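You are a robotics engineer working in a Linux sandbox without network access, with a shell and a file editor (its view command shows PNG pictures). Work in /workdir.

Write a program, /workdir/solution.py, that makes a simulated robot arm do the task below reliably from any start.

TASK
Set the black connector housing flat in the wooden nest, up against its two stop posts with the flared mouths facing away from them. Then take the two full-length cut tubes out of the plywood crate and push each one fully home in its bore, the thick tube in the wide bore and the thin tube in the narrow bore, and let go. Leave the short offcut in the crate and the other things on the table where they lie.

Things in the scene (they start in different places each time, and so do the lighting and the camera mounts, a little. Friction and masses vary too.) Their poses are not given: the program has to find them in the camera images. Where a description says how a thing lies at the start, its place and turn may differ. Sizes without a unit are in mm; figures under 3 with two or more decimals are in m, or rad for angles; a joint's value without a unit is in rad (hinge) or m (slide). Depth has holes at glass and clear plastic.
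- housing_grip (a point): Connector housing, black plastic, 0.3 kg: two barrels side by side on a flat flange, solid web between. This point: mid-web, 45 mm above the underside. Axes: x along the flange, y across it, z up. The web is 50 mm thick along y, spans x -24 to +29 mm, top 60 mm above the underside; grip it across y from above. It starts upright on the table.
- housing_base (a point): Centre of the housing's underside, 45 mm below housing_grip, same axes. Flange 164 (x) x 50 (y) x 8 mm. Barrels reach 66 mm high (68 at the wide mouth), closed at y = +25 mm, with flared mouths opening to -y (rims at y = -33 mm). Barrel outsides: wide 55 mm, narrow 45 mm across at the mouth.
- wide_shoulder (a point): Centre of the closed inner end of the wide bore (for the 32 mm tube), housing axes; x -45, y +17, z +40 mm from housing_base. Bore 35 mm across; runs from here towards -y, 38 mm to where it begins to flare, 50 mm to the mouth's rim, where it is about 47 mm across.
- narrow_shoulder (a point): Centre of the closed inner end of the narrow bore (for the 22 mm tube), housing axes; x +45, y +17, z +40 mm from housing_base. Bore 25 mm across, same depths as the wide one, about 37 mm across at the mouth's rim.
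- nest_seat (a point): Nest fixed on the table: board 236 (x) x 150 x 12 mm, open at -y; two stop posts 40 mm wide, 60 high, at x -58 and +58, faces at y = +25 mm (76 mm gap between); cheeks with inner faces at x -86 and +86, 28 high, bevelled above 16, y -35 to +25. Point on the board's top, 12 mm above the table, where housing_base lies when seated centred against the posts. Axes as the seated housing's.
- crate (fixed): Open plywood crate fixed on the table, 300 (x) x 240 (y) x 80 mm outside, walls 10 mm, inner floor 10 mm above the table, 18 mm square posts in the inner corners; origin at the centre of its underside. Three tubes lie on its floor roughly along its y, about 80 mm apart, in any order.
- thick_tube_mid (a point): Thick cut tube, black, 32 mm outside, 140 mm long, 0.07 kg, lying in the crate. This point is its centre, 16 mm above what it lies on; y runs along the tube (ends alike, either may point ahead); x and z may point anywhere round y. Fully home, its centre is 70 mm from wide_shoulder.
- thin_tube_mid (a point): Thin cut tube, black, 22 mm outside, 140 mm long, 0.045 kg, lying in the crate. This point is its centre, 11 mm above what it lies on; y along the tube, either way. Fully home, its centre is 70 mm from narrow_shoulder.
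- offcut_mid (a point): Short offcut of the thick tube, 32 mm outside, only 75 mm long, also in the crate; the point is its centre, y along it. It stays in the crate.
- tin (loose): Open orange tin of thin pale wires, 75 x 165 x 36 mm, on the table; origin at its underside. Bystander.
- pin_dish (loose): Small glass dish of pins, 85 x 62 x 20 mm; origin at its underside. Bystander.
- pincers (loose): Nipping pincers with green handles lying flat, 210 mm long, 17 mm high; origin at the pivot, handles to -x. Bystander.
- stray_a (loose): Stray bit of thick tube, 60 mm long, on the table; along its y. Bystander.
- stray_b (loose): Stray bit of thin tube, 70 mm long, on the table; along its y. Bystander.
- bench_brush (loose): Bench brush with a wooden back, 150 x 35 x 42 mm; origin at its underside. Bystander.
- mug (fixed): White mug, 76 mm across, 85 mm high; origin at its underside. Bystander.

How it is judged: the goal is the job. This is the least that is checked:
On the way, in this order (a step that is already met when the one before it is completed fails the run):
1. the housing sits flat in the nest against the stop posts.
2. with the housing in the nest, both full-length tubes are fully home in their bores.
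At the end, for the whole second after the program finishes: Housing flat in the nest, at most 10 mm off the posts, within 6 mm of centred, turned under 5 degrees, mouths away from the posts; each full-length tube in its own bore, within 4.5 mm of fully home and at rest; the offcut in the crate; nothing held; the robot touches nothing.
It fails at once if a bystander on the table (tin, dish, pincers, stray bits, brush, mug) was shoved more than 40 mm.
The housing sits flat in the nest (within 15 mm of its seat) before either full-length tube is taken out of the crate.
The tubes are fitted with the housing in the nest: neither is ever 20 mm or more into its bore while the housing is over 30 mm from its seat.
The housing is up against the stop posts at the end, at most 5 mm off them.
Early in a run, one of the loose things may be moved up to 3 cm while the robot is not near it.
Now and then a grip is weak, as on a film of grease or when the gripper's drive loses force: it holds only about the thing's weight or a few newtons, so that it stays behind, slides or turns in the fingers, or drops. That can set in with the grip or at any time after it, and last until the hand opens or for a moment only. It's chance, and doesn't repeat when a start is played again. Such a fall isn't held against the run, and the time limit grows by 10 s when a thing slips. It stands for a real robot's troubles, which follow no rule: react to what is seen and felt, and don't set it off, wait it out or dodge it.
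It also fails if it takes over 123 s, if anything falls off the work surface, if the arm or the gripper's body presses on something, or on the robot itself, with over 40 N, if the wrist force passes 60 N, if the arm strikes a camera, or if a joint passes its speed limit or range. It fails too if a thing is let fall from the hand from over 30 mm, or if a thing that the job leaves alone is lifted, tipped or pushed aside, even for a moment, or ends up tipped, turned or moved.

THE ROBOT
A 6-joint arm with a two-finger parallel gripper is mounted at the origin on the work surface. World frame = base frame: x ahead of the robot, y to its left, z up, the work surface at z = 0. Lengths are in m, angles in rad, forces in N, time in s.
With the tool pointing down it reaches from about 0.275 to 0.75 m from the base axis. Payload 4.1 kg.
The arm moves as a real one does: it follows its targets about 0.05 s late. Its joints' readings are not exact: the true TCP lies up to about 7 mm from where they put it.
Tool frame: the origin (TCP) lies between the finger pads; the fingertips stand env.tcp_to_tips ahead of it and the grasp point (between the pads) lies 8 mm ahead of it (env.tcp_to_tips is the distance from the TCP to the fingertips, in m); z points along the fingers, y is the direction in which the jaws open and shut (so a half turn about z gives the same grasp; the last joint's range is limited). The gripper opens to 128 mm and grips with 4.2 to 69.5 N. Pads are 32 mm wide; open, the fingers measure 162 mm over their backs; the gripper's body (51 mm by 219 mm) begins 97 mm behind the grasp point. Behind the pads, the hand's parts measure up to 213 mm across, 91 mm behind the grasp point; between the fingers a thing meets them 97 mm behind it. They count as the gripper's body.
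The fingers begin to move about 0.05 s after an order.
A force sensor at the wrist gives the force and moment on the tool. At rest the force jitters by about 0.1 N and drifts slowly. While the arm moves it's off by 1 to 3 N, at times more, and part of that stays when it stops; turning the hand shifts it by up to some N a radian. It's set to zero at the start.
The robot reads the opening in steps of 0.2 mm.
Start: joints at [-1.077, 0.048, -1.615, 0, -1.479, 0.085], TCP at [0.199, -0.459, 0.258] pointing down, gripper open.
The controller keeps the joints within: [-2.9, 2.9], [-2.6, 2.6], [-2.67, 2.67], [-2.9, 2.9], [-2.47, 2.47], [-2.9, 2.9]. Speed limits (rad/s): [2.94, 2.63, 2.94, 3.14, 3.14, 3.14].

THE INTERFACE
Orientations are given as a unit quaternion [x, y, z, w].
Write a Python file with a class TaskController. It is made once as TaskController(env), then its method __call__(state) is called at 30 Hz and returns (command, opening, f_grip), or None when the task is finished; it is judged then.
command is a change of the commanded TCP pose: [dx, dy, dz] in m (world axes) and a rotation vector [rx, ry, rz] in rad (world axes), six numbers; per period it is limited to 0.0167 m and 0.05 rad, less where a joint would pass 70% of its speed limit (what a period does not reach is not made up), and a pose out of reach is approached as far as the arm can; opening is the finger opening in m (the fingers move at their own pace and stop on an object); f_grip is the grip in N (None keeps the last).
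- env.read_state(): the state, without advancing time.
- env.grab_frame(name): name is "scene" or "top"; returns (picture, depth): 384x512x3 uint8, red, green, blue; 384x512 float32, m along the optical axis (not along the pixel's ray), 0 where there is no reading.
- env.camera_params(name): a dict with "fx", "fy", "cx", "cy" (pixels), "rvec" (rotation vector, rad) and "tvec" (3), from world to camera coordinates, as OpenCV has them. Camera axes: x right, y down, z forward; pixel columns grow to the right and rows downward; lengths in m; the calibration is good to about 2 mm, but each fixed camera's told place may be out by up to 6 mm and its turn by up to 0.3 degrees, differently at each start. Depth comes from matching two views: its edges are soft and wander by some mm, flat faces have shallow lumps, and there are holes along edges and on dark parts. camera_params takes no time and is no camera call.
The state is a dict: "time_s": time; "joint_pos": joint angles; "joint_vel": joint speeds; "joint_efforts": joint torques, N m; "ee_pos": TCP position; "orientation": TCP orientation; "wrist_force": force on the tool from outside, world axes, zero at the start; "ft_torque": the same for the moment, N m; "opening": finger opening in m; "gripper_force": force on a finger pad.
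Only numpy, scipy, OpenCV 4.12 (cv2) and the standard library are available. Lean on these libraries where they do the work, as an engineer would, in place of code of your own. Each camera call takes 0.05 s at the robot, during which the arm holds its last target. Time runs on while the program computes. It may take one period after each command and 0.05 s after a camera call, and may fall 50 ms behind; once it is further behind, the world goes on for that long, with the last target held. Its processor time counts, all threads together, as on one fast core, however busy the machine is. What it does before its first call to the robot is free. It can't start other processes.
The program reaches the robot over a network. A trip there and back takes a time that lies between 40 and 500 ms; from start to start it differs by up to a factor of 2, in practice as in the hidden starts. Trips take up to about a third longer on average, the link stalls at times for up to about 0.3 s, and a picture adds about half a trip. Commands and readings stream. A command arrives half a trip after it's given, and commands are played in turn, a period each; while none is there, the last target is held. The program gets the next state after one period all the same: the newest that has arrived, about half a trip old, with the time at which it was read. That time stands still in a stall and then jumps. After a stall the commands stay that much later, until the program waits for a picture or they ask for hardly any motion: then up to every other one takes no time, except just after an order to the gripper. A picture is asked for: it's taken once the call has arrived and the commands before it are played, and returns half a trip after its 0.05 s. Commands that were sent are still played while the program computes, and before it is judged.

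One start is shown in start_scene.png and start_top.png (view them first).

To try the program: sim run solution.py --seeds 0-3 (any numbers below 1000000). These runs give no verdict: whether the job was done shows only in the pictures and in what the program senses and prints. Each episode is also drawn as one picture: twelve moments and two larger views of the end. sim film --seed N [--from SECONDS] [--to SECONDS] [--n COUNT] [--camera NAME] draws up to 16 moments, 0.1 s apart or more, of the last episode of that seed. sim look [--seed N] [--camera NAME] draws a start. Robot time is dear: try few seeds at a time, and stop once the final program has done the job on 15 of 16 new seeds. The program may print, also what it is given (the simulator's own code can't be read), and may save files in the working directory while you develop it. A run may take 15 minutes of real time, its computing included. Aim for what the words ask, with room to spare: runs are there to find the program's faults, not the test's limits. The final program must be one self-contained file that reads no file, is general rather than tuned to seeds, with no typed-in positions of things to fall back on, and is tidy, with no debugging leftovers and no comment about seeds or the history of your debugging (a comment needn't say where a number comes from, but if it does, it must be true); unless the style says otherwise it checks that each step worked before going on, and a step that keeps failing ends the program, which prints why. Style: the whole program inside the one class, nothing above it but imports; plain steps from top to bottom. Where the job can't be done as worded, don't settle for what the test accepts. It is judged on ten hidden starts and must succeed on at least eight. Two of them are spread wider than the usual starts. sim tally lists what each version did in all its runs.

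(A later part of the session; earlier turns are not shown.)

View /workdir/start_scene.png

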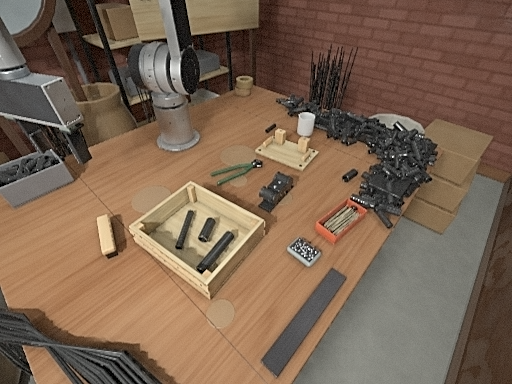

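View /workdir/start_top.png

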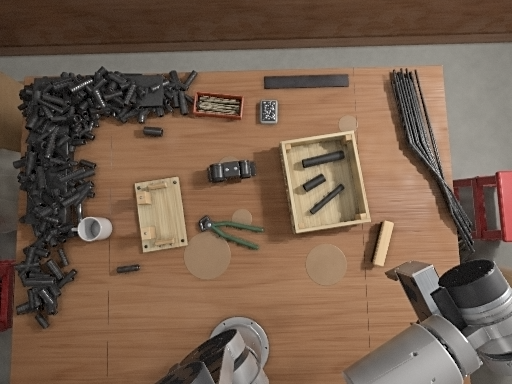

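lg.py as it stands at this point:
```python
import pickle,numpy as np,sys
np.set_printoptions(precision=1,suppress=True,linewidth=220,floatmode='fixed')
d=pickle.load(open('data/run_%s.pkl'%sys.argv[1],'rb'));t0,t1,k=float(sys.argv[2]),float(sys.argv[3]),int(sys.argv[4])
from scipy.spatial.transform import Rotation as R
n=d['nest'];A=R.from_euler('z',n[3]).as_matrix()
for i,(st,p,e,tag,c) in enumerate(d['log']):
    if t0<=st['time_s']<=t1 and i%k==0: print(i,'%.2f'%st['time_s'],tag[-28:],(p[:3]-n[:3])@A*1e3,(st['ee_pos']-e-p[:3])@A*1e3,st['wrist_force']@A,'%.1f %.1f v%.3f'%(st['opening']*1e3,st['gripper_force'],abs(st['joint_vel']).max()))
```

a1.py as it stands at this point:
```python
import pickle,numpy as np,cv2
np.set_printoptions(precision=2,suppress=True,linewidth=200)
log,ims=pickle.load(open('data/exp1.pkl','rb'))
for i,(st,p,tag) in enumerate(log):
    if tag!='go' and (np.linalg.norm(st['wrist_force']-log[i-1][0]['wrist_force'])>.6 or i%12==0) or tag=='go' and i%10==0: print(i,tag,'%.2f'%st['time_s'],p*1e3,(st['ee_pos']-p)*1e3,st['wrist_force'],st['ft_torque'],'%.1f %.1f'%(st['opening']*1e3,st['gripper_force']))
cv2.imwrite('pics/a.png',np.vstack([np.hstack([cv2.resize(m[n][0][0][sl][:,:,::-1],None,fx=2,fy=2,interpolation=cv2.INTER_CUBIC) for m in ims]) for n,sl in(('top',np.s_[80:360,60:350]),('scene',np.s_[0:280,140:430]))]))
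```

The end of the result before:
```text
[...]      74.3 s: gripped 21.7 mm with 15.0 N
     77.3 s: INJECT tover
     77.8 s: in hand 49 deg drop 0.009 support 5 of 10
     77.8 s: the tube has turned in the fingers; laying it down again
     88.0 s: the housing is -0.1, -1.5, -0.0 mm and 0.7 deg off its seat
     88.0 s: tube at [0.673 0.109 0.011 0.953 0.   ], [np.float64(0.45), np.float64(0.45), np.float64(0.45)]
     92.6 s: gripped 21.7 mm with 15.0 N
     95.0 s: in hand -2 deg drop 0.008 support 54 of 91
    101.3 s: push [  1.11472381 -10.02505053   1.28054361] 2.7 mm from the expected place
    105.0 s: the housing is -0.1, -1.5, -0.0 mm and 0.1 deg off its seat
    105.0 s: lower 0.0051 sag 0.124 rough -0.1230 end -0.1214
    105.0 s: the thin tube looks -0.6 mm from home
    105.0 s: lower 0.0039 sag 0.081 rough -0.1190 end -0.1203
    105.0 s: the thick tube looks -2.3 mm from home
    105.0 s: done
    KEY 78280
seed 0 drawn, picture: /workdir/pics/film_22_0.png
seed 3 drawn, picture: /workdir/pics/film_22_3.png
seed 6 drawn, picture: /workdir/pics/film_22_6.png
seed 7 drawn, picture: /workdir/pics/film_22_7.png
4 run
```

```bash
cd /workdir; cat > fr2.py <<'E'
import pickle,numpy as np,sys,cv2
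ims=[]
for a in sys.argv[1:]:
    k,i=a.split(':');d=pickle.load(open('data/run_%s.pkl'%k,'rb'));f=d['frames'][int(i)]
    im=cv2.resize(f[1][0][80:320,90:400,::-1],None,fx=2.5,fy=2.5,interpolation=cv2.INTER_CUBIC);cv2.putText(im,a+' %.1f'%f[2]['time_s'],(5,20),0,.7,(255,255,255),2);ims.append(im)
ims+=[ims[0]*0]*(-len(ims)%2)
cv2.imwrite('pics/a.png',np.vstack([np.hstack(ims[i:i+2]) for i in range(0,len(ims),2)]))
E
python3 fr2.py 86589:-1 94206:-4 94206:-3 94206:-1; python3 lg.py 94206 94 97 4; echo;  python3 lg.py 94206 104.5 110 5; echo; python3 lg.py 94206 123.5 127 4; sim film --seed 6 --from 86 --to 96.4 --n 8
```

View /workdir/pics/a.png

View /workdir/pics/film_22_6.png

```text
2664 94.01 fit_tube/fetch_tube/move [  45.2 -119.0   74.4] [-2.0  1.5 25.3] [-0.4 -0.1 -0.9] 21.7 15.0 v0.516
2668 94.14 fit_tube/fetch_tube/move [  45.2 -119.0   60.9] [-1.8  1.8 36.0] [-1.0 -0.5 -0.8] 21.7 15.0 v0.023
2672 94.28 fit_tube/fetch_tube/move [  45.2 -119.0   53.2] [-0.2  2.7 40.2] [-0.9 -0.7  0.4] 21.7 15.0 v0.156
2676 94.40 fit_tube/fetch_tube/move [  45.2 -119.0   52.0] [-0.6  2.5 29.8] [-0.9 -0.1  0.5] 21.7 15.0 v0.203
2680 94.53 /fetch_tube/move/settle/hold [  45.2 -119.0   52.0] [-2.6  1.4 13.0] [-1.5 -0.6 -0.1] 21.7 15.0 v0.186
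2684 94.67 /fetch_tube/move/settle/hold [  45.2 -119.0   52.0] [-3.4  0.8 -0.0] [-1.0 -0.2 -1.3] 21.7 15.0 v0.080
2688 94.82 /fetch_tube/move/settle/hold [  45.2 -119.0   52.0] [-2.4  1.2 -1.2] [-1.0 -1.0 -0.5] 21.7 15.0 v0.017
2692 94.94 /fetch_tube/move/settle/hold [  45.2 -119.0   52.0] [-1.4  1.8  0.8] [-1.1 -0.9 -0.6] 21.7 15.0 v0.017
2696 95.08 be/fetch_tube/push_home/feel [  45.2 -118.1   52.0] [-1.1  1.1  1.5] [-0.9 -0.8 -0.6] 21.7 15.0 v0.002
2700 95.20 be/fetch_tube/push_home/feel [  45.2 -114.6   52.0] [-1.1 -2.4  1.5] [-1.0 -0.7 -0.7] 21.7 15.0 v0.001
2704 95.33 be/fetch_tube/push_home/feel [  45.2 -111.6   52.0] [-1.1 -5.4  1.5] [-1.0 -0.8 -0.6] 21.7 15.0 v0.002
2708 95.47 be/fetch_tube/push_home/feel [  45.2 -109.8   52.0] [-0.8 -5.4  1.9] [-1.1 -1.4 -0.7] 21.7 15.0 v0.043
2712 95.61 be/fetch_tube/push_home/feel [  45.2 -107.0   52.0] [-0.8 -4.1  1.6] [-1.0 -0.8 -0.5] 21.7 15.0 v0.047
2716 95.73 be/fetch_tube/push_home/feel [  45.2 -103.9   52.0] [-1.2 -5.1  0.7] [-0.6 -0.6 -0.9] 21.7 15.0 v0.020
2720 95.88 be/fetch_tube/push_home/feel [  45.2 -102.0   52.0] [-1.6 -5.7  0.5] [-0.8 -1.8  0.3] 21.7 15.0 v0.027
2724 96.01 be/fetch_tube/push_home/feel [ 45.2 -99.8  52.0] [-1.2 -5.0  1.1] [-0.6 -4.0  1.6] 21.7 15.0 v0.052
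2728 96.14 be/fetch_tube/push_home/feel [ 45.2 -96.9  52.1] [-0.9 -5.1  1.0] [-0.4 -9.5  3.0] 21.7 15.0 v0.026
2732 96.28 tch_tube/push_home/feel/move [ 45.2 -96.9  52.1] [-1.2 -4.6  0.6] [  1.0 -11.7   2.8] 21.7 15.0 v0.023
2736 96.41 tch_tube/push_home/feel/move [ 45.2 -99.6  52.1] [-1.3 -1.2  0.6] [  1.1 -19.1   3.7] 21.7 15.0 v0.038
2740 96.53 tch_tube/push_home/feel/move [  45.2 -101.4   52.1] [-1.2  2.3  0.5] [  1.1 -18.7   2.9] 21.7 15.0 v0.031
2744 96.65 elease/wait_for_fingers/hold [  45.2 -101.5   52.1] [-1.2  2.8  0.3] [  1.3 -15.2   3.0] 21.7 15.0 v0.014
2748 96.80 elease/wait_for_fingers/hold [  45.2 -101.5   52.1] [-1.2  2.3  0.2] [ 1.2 -3.5  1.3] 21.7 15.0 v0.037
2752 96.92 elease/wait_for_fingers/hold [  45.2 -101.5   52.1] [-1.5  2.0  0.6] [ 0.2 -1.5  0.6] 21.7 15.0 v0.010

2965 104.62 n/pick/pick/move/settle/hold [  45.2 -120.3   18.0] [-3.4  0.3  0.8] [-1.2 -0.7 -1.3] 40.0 0.0 v0.093
2970 104.78 n/pick/pick/move/settle/hold [  45.2 -120.3   18.0] [-2.8  1.6 -1.5] [-1.1 -0.7 -0.3] 40.0 0.0 v0.024
2975 104.94 n/pick/pick/move/settle/hold [  45.2 -120.3   18.0] [-1.4  2.0  1.3] [-1.0 -0.4  0.2] 40.0 0.0 v0.015
2980 105.12 k/pick/wait_for_fingers/hold [  45.2 -120.3   18.0] [-1.1  2.1  1.8] [-1.1 -0.7 -0.2] 40.0 0.0 v0.001
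2985 105.28 k/pick/wait_for_fingers/hold [  45.2 -120.3   18.0] [-1.1  2.1  1.8] [-0.8 -0.7 -0.3] 40.0 0.0 v0.002
2990 105.45 k/pick/wait_for_fingers/hold [  45.2 -120.3   18.0] [-1.0  1.9  1.8] [-0.7 -1.1  0.6] 21.7 15.0 v0.004
2995 105.61 it_tube/push_tube_again/move [  45.2 -120.3   18.0] [-0.9  1.9  1.8] [-0.9 -0.6  0.2] 21.7 15.0 v0.001
3000 105.79 it_tube/push_tube_again/move [  45.2 -120.4   18.6] [-0.9  1.9  1.2] [-1.0 -0.9  0.2] 21.7 15.0 v0.001
3005 105.94 it_tube/push_tube_again/move [  45.2 -120.5   20.4] [-0.9  2.0 -0.5] [-1.1 -0.8  0.3] 21.7 15.0 v0.001
3010 106.12 it_tube/push_tube_again/move [  45.2 -120.7   23.4] [-0.7  1.5 -3.4] [-1.0 -1.1 -0.6] 21.7 15.0 v0.085
3015 106.28 it_tube/push_tube_again/move [  45.2 -121.0   27.5] [-1.0  1.6 -6.5] [-0.4 -1.1 -0.3] 21.7 15.0 v0.177
3020 106.45 it_tube/push_tube_again/move [  45.2 -121.3   32.3] [-1.2  2.1 -8.8] [ 0.4 -1.7  0.4] 21.7 15.0 v0.237
3025 106.62 it_tube/push_tube_again/move [  45.2 -121.6   37.3] [-1.6  2.3 -9.8] [-1.1 -1.0 -0.8] 21.7 15.0 v0.329
3030 106.77 it_tube/push_tube_again/move [  45.2 -121.9   41.8] [-1.6  2.7 -9.3] [-1.1 -0.4 -0.7] 21.7 15.0 v0.347
3035 106.95 it_tube/push_tube_again/move [  45.2 -122.1   45.4] [-1.5  2.9 -7.3] [-0.8 -0.8 -0.2] 21.7 15.0 v0.322
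3040 107.12 it_tube/push_tube_again/move [  45.2 -122.3   47.7] [-1.5  2.9 -5.2] [-0.6 -0.5 -0.4] 21.7 15.0 v0.264
3045 107.27 it_tube/push_tube_again/move [  45.2 -122.3   48.8] [-1.5  2.5 -3.3] [-1.0 -0.8 -0.9] 21.7 15.0 v0.197
3050 107.46 it_tube/push_tube_again/move [  45.2 -122.4   49.0] [-1.5  2.0 -1.0] [-1.1 -0.7 -1.0] 21.7 15.0 v0.104
3055 107.62 _tube_again/move/settle/hold [  45.2 -122.4   49.0] [-1.5  1.7  0.3] [-0.9 -0.4 -0.5] 21.7 15.0 v0.037
3060 107.78 be_again/push_home/feel/hold [  45.2 -122.4   49.0] [-1.5  1.5  0.6] [-0.8 -0.7 -0.6] 21.7 15.0 v0.001
3065 107.93 sh_tube_again/push_home/feel [  45.2 -118.0   49.0] [-1.5 -2.9  0.7] [-0.8 -0.9 -0.6] 21.7 15.0 v0.002
3070 108.12 sh_tube_again/push_home/feel [  45.2 -114.9   49.0] [-1.5 -6.0  0.7] [-0.9 -0.8 -0.8] 21.7 15.0 v0.004
3075 108.28 sh_tube_again/push_home/feel [  45.2 -112.4   49.0] [-1.4 -4.8  1.0] [-0.8 -0.6 -0.4] 21.7 15.0 v0.056
3080 108.46 sh_tube_again/push_home/feel [  45.2 -108.1   49.0] [-1.3 -4.6  0.5] [-0.9 -0.6 -0.7] 21.7 15.0 v0.016
3085 108.62 sh_tube_again/push_home/feel [  45.2 -105.9   49.0] [-1.8 -5.8  0.4] [-0.5 -4.0 -0.3] 21.7 15.0 v0.032
3090 108.64 sh_tube_again/push_home/feel [  45.2 -104.8   49.0] [-1.8 -6.7  0.5] [-0.5 -5.9  0.1] 21.7 15.0 v0.034
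3095 108.92 be_again/push_home/feel/move [  45.2 -106.6   49.0] [-1.4 -3.5  0.5] [ -0.4 -20.4   3.7] 21.7 15.0 v0.010
3100 109.11 be_again/push_home/feel/move [  45.2 -110.0   49.0] [-1.4  0.8  0.6] [  0.1 -21.7   3.8] 21.7 15.0 v0.016
3105 109.27 elease/wait_for_fingers/hold [  45.2 -110.3   49.0] [-1.3  2.1  0.7] [ -0.5 -20.5   3.8] 21.7 15.0 v0.003
3110 109.45 elease/wait_for_fingers/hold [  45.2 -110.3   49.0] [-1.3  1.6  0.4] [-0.2 -9.1  2.1] 21.7 15.0 v0.037
3115 109.62 elease/wait_for_fingers/hold [  45.2 -110.3   49.0] [-1.4  1.1  0.7] [ 0.4 -4.0  0.1] 21.7 15.0 v0.010
3120 109.78 elease/wait_for_fingers/hold [  45.2 -110.3   49.0] [-1.5  1.9  0.7] [-0.8 -0.5 -0.2] 38.2 0.0 v0.002
3125 109.95 fit_tube/survey/move [  45.2 -110.3   49.0] [-1.5  1.9  0.6] [-1.0 -0.7 -0.2] 40.0 0.0 v0.003

3500 123.59 /fetch_tube/move/settle/hold [  45.1 -119.0   52.0] [-3.0  1.0 -1.4] [-1.1 -0.3 -1.5] 21.7 15.0 v0.034
3504 123.72 /fetch_tube/move/settle/hold [  45.1 -119.0   52.0] [-2.1  1.5 -0.4] [-1.2 -0.5 -0.6] 21.7 15.0 v0.023
3508 123.84 tch_tube/push_home/feel/hold [  45.1 -119.0   52.0] [-1.3  1.9  1.2] [-0.9 -0.9 -0.6] 21.7 15.0 v0.013
3512 123.97 be/fetch_tube/push_home/feel [  45.1 -117.3   52.0] [-1.1  0.3  1.5] [-1.1 -0.9 -0.7] 21.7 15.0 v0.002
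3516 124.12 be/fetch_tube/push_home/feel [  45.1 -113.8   52.0] [-1.1 -3.2  1.5] [-0.9 -0.8 -0.8] 21.7 15.0 v0.001
3520 124.25 be/fetch_tube/push_home/feel [  45.1 -111.2   52.0] [-1.1 -5.8  1.5] [-1.0 -0.7 -0.8] 21.7 15.0 v0.001
3524 124.38 be/fetch_tube/push_home/feel [  45.1 -109.5   52.0] [-0.7 -5.4  2.0] [-0.7 -1.2 -0.8] 21.7 15.0 v0.048
3528 124.53 be/fetch_tube/push_home/feel [  45.1 -106.2   52.0] [-0.7 -4.3  1.5] [-0.9 -0.8 -0.6] 21.7 15.0 v0.040
3532 124.66 be/fetch_tube/push_home/feel [  45.1 -103.4   52.0] [-1.3 -5.3  0.5] [-1.0 -1.1 -0.6] 21.7 15.0 v0.015
3536 124.77 be/fetch_tube/push_home/feel [  45.1 -101.8   52.0] [-1.7 -6.0  0.4] [-0.9 -1.3 -0.4] 21.7 15.0 v0.028
3540 124.92 be/fetch_tube/push_home/feel [ 45.1 -99.1  52.0] [-1.3 -4.5  1.0] [-1.1 -0.5 -0.2] 21.7 15.0 v0.051
3544 125.06 be/fetch_tube/push_home/feel [ 45.1 -95.8  52.0] [-1.2 -4.9  0.8] [-0.8 -0.8 -0.7] 21.7 15.0 v0.020
3548 125.18 be/fetch_tube/push_home/feel [ 45.1 -93.8  52.0] [-1.6 -5.8  0.4] [-1.0 -0.9 -0.3] 21.7 15.0 v0.023
3552 125.30 be/fetch_tube/push_home/feel [ 45.1 -91.9  52.0] [-1.6 -5.6  0.7] [-0.9 -0.9 -0.4] 21.7 15.0 v0.046
3556 125.45 be/fetch_tube/push_home/feel [ 45.1 -89.7  52.0] [-1.2 -3.6  0.9] [-1.0 -0.5 -0.4] 21.7 15.0 v0.036
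3560 125.56 be/fetch_tube/push_home/feel [ 45.1 -86.6  52.0] [-1.4 -5.2  0.5] [-0.8 -0.7 -0.7] 21.7 15.0 v0.011
3564 125.73 be/fetch_tube/push_home/feel [ 45.1 -85.0  52.0] [-1.7 -5.8  0.6] [-1.0 -0.8 -0.7] 21.7 15.0 v0.025
3568 125.87 be/fetch_tube/push_home/feel [ 45.1 -83.1  52.0] [-1.4 -5.4  0.9] [-0.3 -1.8 -1.1] 21.7 15.0 v0.037
3572 125.99 tch_tube/push_home/feel/move [ 45.1 -82.3  52.0] [-2.0 -5.1  0.6] [ -0.6 -14.8   0.6] 21.7 15.0 v0.035
3576 126.13 tch_tube/push_home/feel/move [ 45.1 -84.6  52.0] [-2.0 -1.8 -0.1] [ -0.6 -14.8  -0.1] 21.7 15.0 v0.019
3580 126.26 tch_tube/push_home/feel/move [ 45.1 -86.9  52.0] [-2.0  1.1 -0.1] [ -0.5 -18.8  -0.8] 21.7 15.0 v0.022
3584 126.38 elease/wait_for_fingers/hold [ 45.1 -87.2  52.0] [-1.9  2.4 -0.1] [ -0.4 -18.4  -0.5] 21.7 15.0 v0.008
3588 126.53 elease/wait_for_fingers/hold [ 45.1 -87.2  52.0] [-1.9  2.1 -0.3] [-0.7 -8.1  0.3] 21.7 15.0 v0.035
3592 126.65 elease/wait_for_fingers/hold [ 45.1 -87.2  52.0] [-1.9  1.8  0.1] [-0.7 -1.9 -1.5] 21.7 15.0 v0.023
3596 126.79 elease/wait_for_fingers/hold [ 45.1 -87.2  52.0] [-1.8  2.0  0.6] [-0.8 -0.7 -0.1] 30.2 0.0 v0.005
3600 126.89 elease/wait_for_fingers/hold [ 45.1 -87.2  52.0] [-1.7  2.1  0.6] [-0.8 -0.8 -0.1] 38.8 0.0 v0.003
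picture: /workdir/pics/part_0_6.png
```

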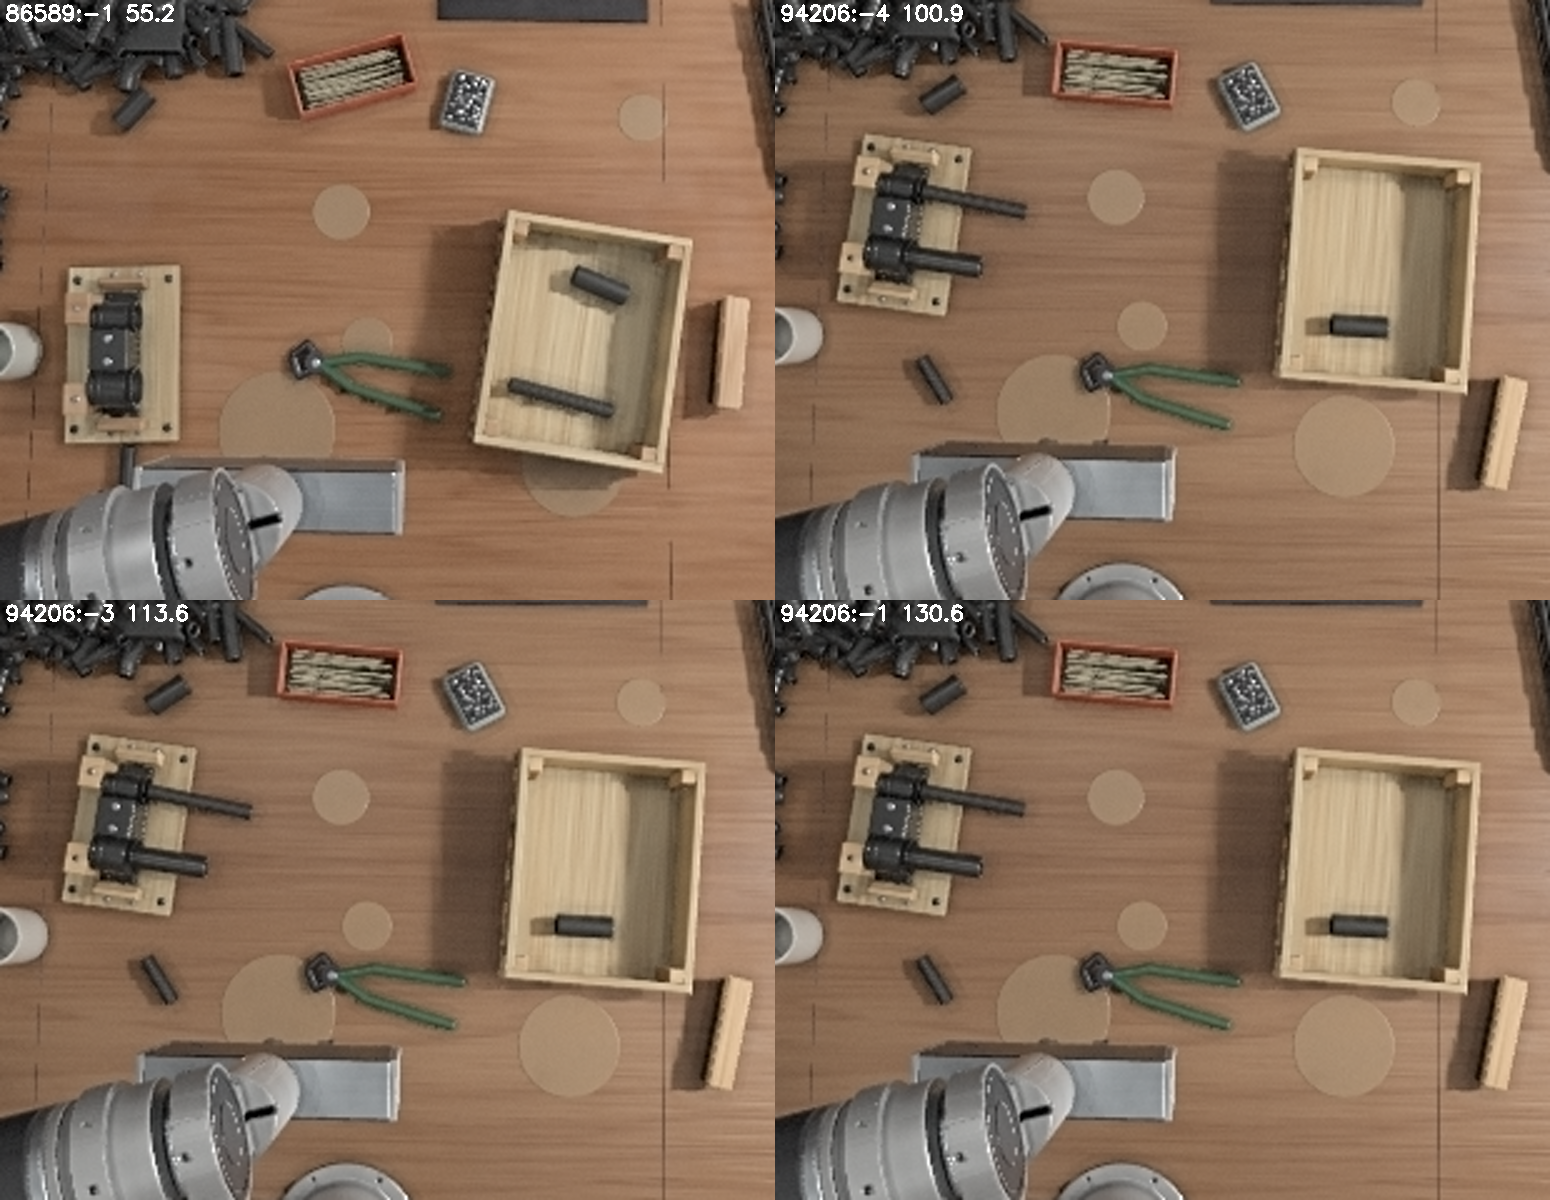

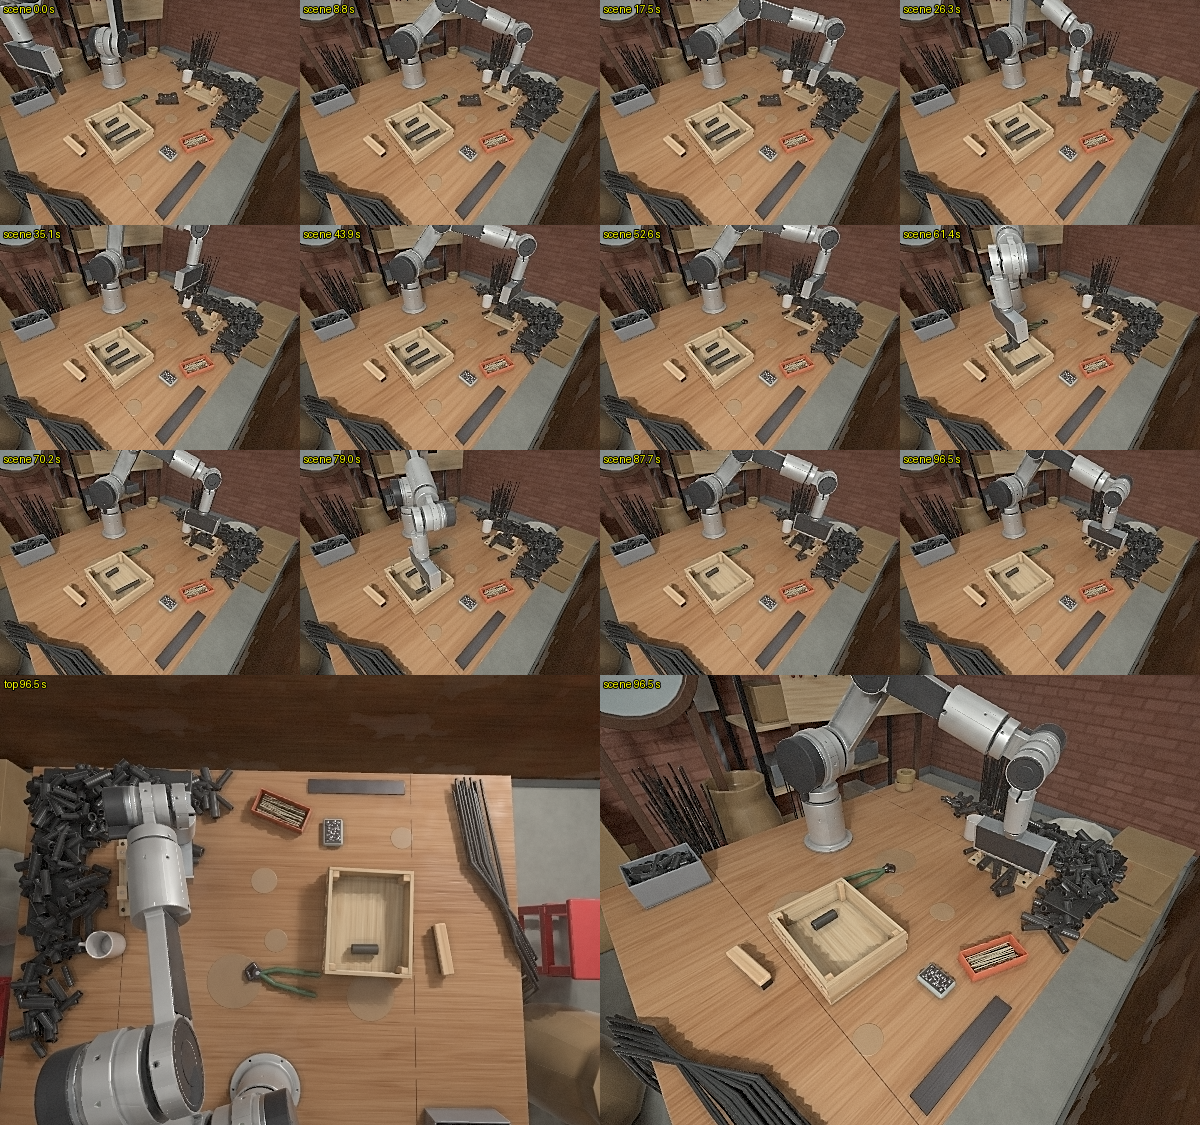

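```bash
cd /workdir; cat > t6.py <<'E'
import pickle,numpy as np,sys
from scipy.spatial.transform import Rotation as R
np.set_printoptions(precision=2,suppress=True,linewidth=200)
for k in sys.argv[1:]:
  L=pickle.load(open('data/run_%s.pkl'%k,'rb'))['log'];out=[]
  for (st,p,e,tag,c),nx in zip(L,L[1:]):
    if 'settle' in tag and 'settle' not in nx[3]:
        r=(R.from_euler('xyz',[np.pi,p[4],p[3]])*R.from_quat(nx[0]['orientation']).inv()).magnitude()
        out.append('%.0f:%.1f/%.1f'%(st['time_s'],r*1e3,np.linalg.norm(nx[0]['ee_pos']-e-p[:3])*1e3))
  print(k,*out)
  V=np.array([abs(l[0]['joint_vel'])/[2.94,2.63,2.94,3.14,3.14,3.14] for l in L]);print(V.max(0),[L[i][0]['time_s'] for i in V.argmax(0)]);Q=np.array([l[0]['joint_pos'] for l in L]);print(Q.min(0),Q.max(0))
E
python3 t6.py 94206 78280 86589; sim film --seed 0 --from 50.4 --to 53.5 --n 8
```

View /workdir/pics/film_22_0.png

```text
94206 6:1.8/1.1 10:3.8/2.6 15:1.0/1.2 21:4.3/1.5 25:2.8/1.8 26:3.1/1.9 29:2.0/1.3 33:4.4/1.5 37:4.0/2.6 38:3.1/1.9 41:2.0/1.3 45:0.7/1.0 51:4.3/1.5 55:4.3/2.8 57:2.5/1.8 60:0.4/0.3 62:4.1/2.5 71:1.7/0.6 75:5.7/3.0 78:7.3/2.9 80:6.1/2.1 84:9.3/2.6 88:5.9/2.4 90:6.3/2.3 93:6.2/2.0 95:5.8/2.5 100:8.7/2.4 105:5.3/2.9 108:5.9/2.3 113:8.7/2.5 118:5.5/2.8 120:6.5/3.0 121:7.2/2.0 124:5.8/2.6 130:8.6/2.4
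[0.4  0.56 0.47 0.3  0.21 0.7 ] [72.6333, 73.0417, 73.2583, 76.925, 102.15, 72.8]
[-1.08 -0.57 -2.09 -0.31 -1.65 -2.07] [ 0.65  0.89 -0.9   0.5  -0.97  0.78]
78280 6:1.4/0.9 9:4.4/2.8 14:1.0/2.2 20:4.8/1.6 25:4.1/2.6 27:2.8/1.7 31:2.5/1.6 35:0.4/1.3 40:4.7/1.6 45:3.9/2.8 46:1.3/0.8 49:1.0/0.7 51:3.9/2.3 58:0.7/0.4 63:1.0/0.6 64:1.3/0.3 69:0.5/0.5 74:4.0/2.6 75:1.9/1.1 78:0.7/0.4 82:1.9/1.1 88:2.4/1.0 92:4.0/2.8 94:1.1/0.7 95:1.6/1.2 97:3.9/2.5 105:3.1/1.2
[0.37 0.44 0.33 0.16 0.15 0.55] [2.875, 89.7083, 89.9333, 85.325, 39.2333, 86.85]
[-1.08 -0.54 -2.05 -0.01 -1.64 -2.16] [ 0.57  0.72 -1.15  0.27 -1.06  2.58]
86589 6:1.9/1.2 10:0.7/0.5 14:2.0/1.5 20:3.7/1.3 25:3.9/2.5 27:0.8/0.4 31:2.7/1.6 34:1.4/0.7 37:1.2/2.0 42:2.5/0.9 47:1.6/0.9 49:2.1/1.1 52:0.2/0.5 55:1.8/0.6
[0.47 0.36 0.19 0.01 0.18 0.56] [3.1417, 19.2583, 19.0917, 12.0167, 53.975, 44.4583]
[-1.08 -0.58 -2.18 -0.   -1.65 -1.99] [ 0.78  0.37 -1.61  0.   -1.03  2.1 ]
picture: /workdir/pics/part_1_0.png
```

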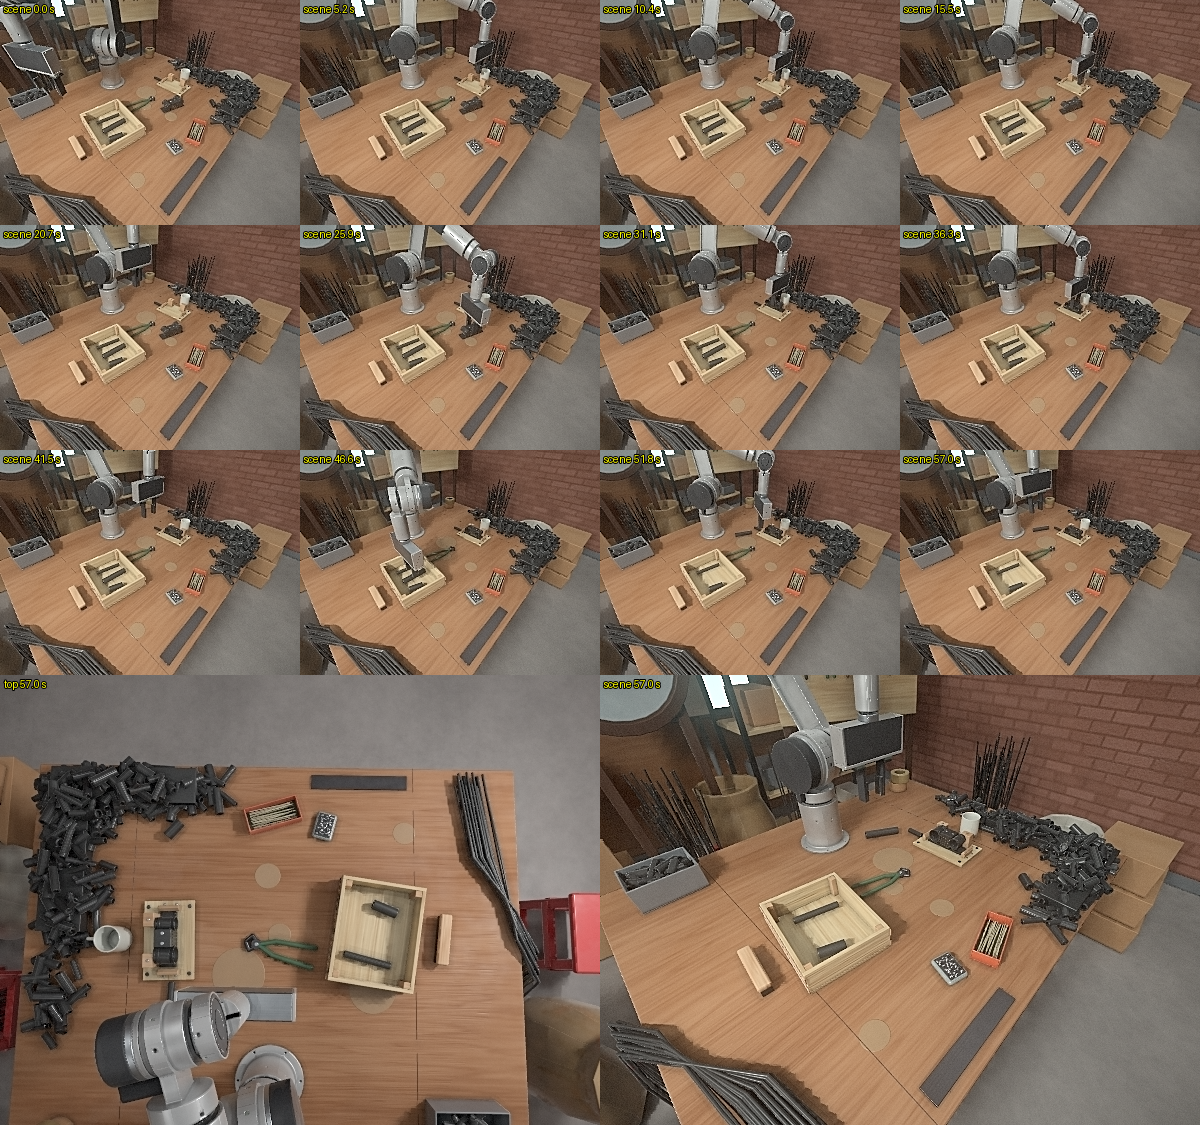

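```bash
cd /workdir; cat > t7.py <<'E'
import pickle,numpy as np,sys,itertools
from scipy.spatial.transform import Rotation as R
np.set_printoptions(precision=1,suppress=True,linewidth=220,floatmode='fixed',sign=' ')
for k in sys.argv[1:]:
  d=pickle.load(open('data/run_%s.pkl'%k,'rb'));n=d['nest'];A=R.from_euler('z',n[3]).as_matrix()
  for on,g in itertools.groupby(d['log'],lambda l:'push_home' in l[3] and 'release' not in l[3]):
    if on:
        g=list(g);P=np.array([(l[0]['ee_pos']-l[2]-n[:3])@A for l in g])*1e3;F=np.array([l[0]['wrist_force']@A for l in g]);F-=F[:3].mean(0)
        print(k,'%.0fs %.0f'%(g[0][0]['time_s'],g[0][0]['opening']*1e3),*[F[m].mean(0) for y in range(-112,-56,8) if (m:=(P[:,1]>y)&(P[:,1]<y+8)).any()],P[-1])
E
python3 t7.py 76009 87275 54951 98096 78280 94206
```

```text
76009 54s 32 [-0.2 -0.1 -0.1] [-0.1 -0.1 -0.0] [ 0.1 -0.5  0.6] [ 0.3 -0.5  0.7] [ 0.2 -0.6  0.8] [ 0.1 -0.4  0.8] [ 1.3 -6.1  1.3] [-47.2 -56.2  48.7]
76009 76s 22 [ 0.1  0.1  0.3] [ 0.2  0.0  0.6] [ 0.3  0.1  0.5] [ 0.4  0.0  0.4] [ 0.4  0.1  0.5] [ 0.2  0.0  0.5] [ 0.8 -7.2  0.9] [ 42.8 -56.8  51.6]
87275 52s 32 [-0.0 -0.4 -0.4] [ 0.3 -0.9 -0.0] [ 1.3 -1.5  0.7] [ 2.0 -2.0  1.1] [ 2.1 -2.1  1.3] [ 2.0 -1.9  1.1] [ 2.7 -9.9  1.1] [-44.6 -59.6  48.9]
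87275 74s 22 [ 0.2 -0.2  0.1] [ 0.3 -2.1  0.3] [ 1.9 -2.0  1.9] [ 2.8 -2.6  2.5] [ 2.8 -2.6  2.9] [ 1.9 -2.0  2.1] [ 1.6 -7.0  1.7] [ 45.7 -56.8  52.4]
54951 61s 32 [-0.0 -0.1  0.0] [ 0.1 -0.1 -0.1] [ 0.1  0.0 -0.0] [ 0.2 -0.2  0.0] [ 0.0 -0.1 -0.1] [ 0.1 -0.1  0.1] [ 0.8 -5.3 -0.1] [-48.2 -55.5  48.5]
54951 80s 22 [-0.2  0.2  0.2] [-0.4  0.0  0.1] [-0.4 -0.0  0.2] [-0.5  0.2  0.1] [-0.4  0.3  0.1] [-0.3  0.1  0.2] [ 1.0 -8.1  0.4] [ 41.7 -56.7  51.7]
98096 47s 32 [-0.1  0.0  0.1] [ 0.1 -1.1  0.2] [ 1.3 -0.9  1.1] [ 1.9 -1.4  1.4] [ 1.5 -1.3  1.6] [ 1.9 -1.4  1.8] [ 3.1 -5.5  2.0] [-48.5 -55.4  48.8]
98096 65s 22 [-0.3 -0.2  0.1] [-0.2 -0.1  0.4] [ 0.2 -0.5  0.8] [ 0.5 -0.7  0.9] [ 0.9 -0.7  1.2] [ 0.8 -0.8  1.1] [ 1.3 -5.0  1.5] [ 41.4 -55.9  51.8]
78280 51s 32 [ 0.0  0.1 -0.1] [ 0.1 -0.0 -0.0] [-0.1 -0.2 -0.0] [ 0.2  0.1 -0.3] [ 0.1  0.2 -0.1] [ 0.1 -0.0  0.8] [ 0.0 -9.6  5.6] [-45.2 -57.3  49.4]
78280 64s 32 [-0.2 -0.6 -0.3] [-0.5 -2.6  1.3] [  0.3 -12.0   3.6] [-45.2 -68.5  48.9]
78280 97s 22 [ 0.1 -0.1  0.2] [ 0.1 -0.3  0.1] [ 0.1 -0.2 -0.1] [ 0.2 -0.3  0.1] [ 0.0 -0.3  0.0] [ 0.1 -0.1 -0.0] [ 0.3 -9.8  1.4] [ 44.5 -57.8  51.7]
94206 62s 32 [-0.1 -0.3  0.2] [ 0.1 -0.3 -0.0] [ 0.2 -0.4 -0.0] [-0.2 -0.4  0.0] [ 0.1 -0.5  0.3] [-0.0 -1.8  2.5] [  1.5 -11.1   5.2] [-45.3 -59.5  48.9]
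94206 95s 22 [ 0.3 -0.9  0.4] [  1.7 -13.2   3.7] [ 44.0 -98.7  52.5]
94206 108s 22 [  0.5 -15.7   3.3] [  43.8 -108.3   49.7]
94206 124s 22 [ 0.1 -0.1 -0.0] [ 0.0 -0.0  0.0] [ 0.2 -0.1 -0.2] [  0.4 -14.6   0.4] [ 43.2 -84.9  51.9]
```

```bash
cd /workdir; cat > t8.py <<'E'
import pickle,numpy as np,sys,itertools
from scipy.spatial.transform import Rotation as R
np.set_printoptions(precision=2,suppress=True,linewidth=220,floatmode='fixed',sign=' ')
for k in sys.argv[1:]:
  d=pickle.load(open('data/run_%s.pkl'%k,'rb'));n=d['nest'];A=R.from_euler('z',n[3]).as_matrix()
  for on,g in itertools.groupby(d['log'],lambda l:('push_home' in l[3] or 'probe' in l[3]) and 'release' not in l[3]):
    if on:
        g=list(g);W=np.array([np.r_[l[0]['wrist_force']@A,l[0]['ft_torque']@A] for l in g]);W-=W[:3].mean(0)
        if 'probe' in g[0][3]:
            w=W[-1]
            if w[1]<-5: print('   probe y', w, (0.017*w[2]-w[3])/w[1])
            continue
        i=np.argmax(W[:,1]<-6)
        print(k,'%.0fs %.0f'%(g[0][0]['time_s'],g[0][0]['opening']*1e3),*['%s %.0f'%(w,1e3*(0.077*w[2]-w[3])/w[1]) for w in(W[i],W[-1])])
E
python3 t8.py 76009 87275 54951 98096 78280 94206
```

```text
   probe y [ -0.31 -18.23   5.07  -3.71   0.05   0.19] -0.20850979344665926
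76009 54s 32 [ 2.10 -7.47  0.30 -1.65 -0.51 -0.05] -224 [  3.55 -17.06   2.14  -3.73  -0.80   0.02] -228
76009 76s 22 [ 0.80 -8.45  0.50 -1.88 -0.18 -0.00] -227 [  1.62 -17.18   1.85  -3.81  -0.31   0.05] -230
   probe y [  0.36 -17.07   2.34  -3.54  -0.10   0.18] -0.20997079018820272
87275 52s 32 [ 2.84 -8.23  0.76 -1.73 -0.65 -0.02] -218 [  4.00 -21.30   1.48  -4.56  -0.91   0.03] -219
87275 74s 22 [ 0.60 -6.02  1.03 -1.26 -0.11  0.04] -222 [  1.86 -18.36   2.82  -4.07  -0.37   0.06] -233
   probe y [  2.36 -19.49   7.18  -4.03  -0.45   0.11] -0.21324686739151447
54951 61s 32 [ 0.79 -6.72 -0.43 -1.50 -0.21 -0.02] -219 [  2.84 -18.09   0.46  -3.97  -0.66   0.00] -222
54951 80s 22 [ 1.77 -9.33 -0.19 -2.08 -0.42 -0.08] -221 [  2.01 -15.87   1.27  -3.58  -0.50  -0.04] -232
   probe y [  0.32 -16.68   7.26  -3.33  -0.05   0.04] -0.20732668584058717
98096 47s 32 [ 1.04 -7.60  1.34 -1.72 -0.24  0.01] -240 [ 4.43 -9.86  2.12 -2.16 -1.01 -0.14] -236
98096 65s 22 [ 2.01 -8.64  1.01 -1.90 -0.54 -0.09] -229 [ 1.93 -9.62  2.57 -2.13 -0.51 -0.05] -242
   probe y [ -0.08 -14.69   6.12  -3.03   0.01   0.06] -0.2134639816988499
78280 51s 32 [ 0.31 -7.38  3.69 -1.72 -0.04  0.00] -272 [-1.27 -7.75  9.84 -1.74  0.34  0.05] -323
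78280 64s 32 [-0.04 -9.13  3.89 -2.03 -0.02  0.02] -255 [  0.35 -10.49   3.46  -2.29  -0.11  -0.03] -243
78280 97s 22 [ 0.47 -6.88  0.69 -1.64 -0.07 -0.01] -246 [  0.26 -10.19   2.27  -2.22  -0.00   0.04] -235
   probe y [ -0.58 -16.01   7.46  -3.29   0.19   0.14] -0.21315769408415206
94206 62s 32 [ 1.57 -9.45  5.07 -2.14 -0.34  0.02] -267 [  2.76 -18.53   5.02  -4.25  -0.59   0.08] -250
94206 95s 22 [ 0.60 -8.77  3.45 -1.81 -0.22 -0.07] -236 [  1.92 -16.42   3.41  -3.77  -0.49  -0.13] -246
94206 108s 22 [  0.37 -21.20   3.97  -4.65  -0.11   0.01] -234 [ -0.14 -18.62   4.20  -4.18  -0.02  -0.01] -242
94206 124s 22 [-0.61 -7.97  0.10 -1.80  0.19  0.10] -226 [  0.87 -18.85   0.00  -4.20  -0.18   0.10] -223
```

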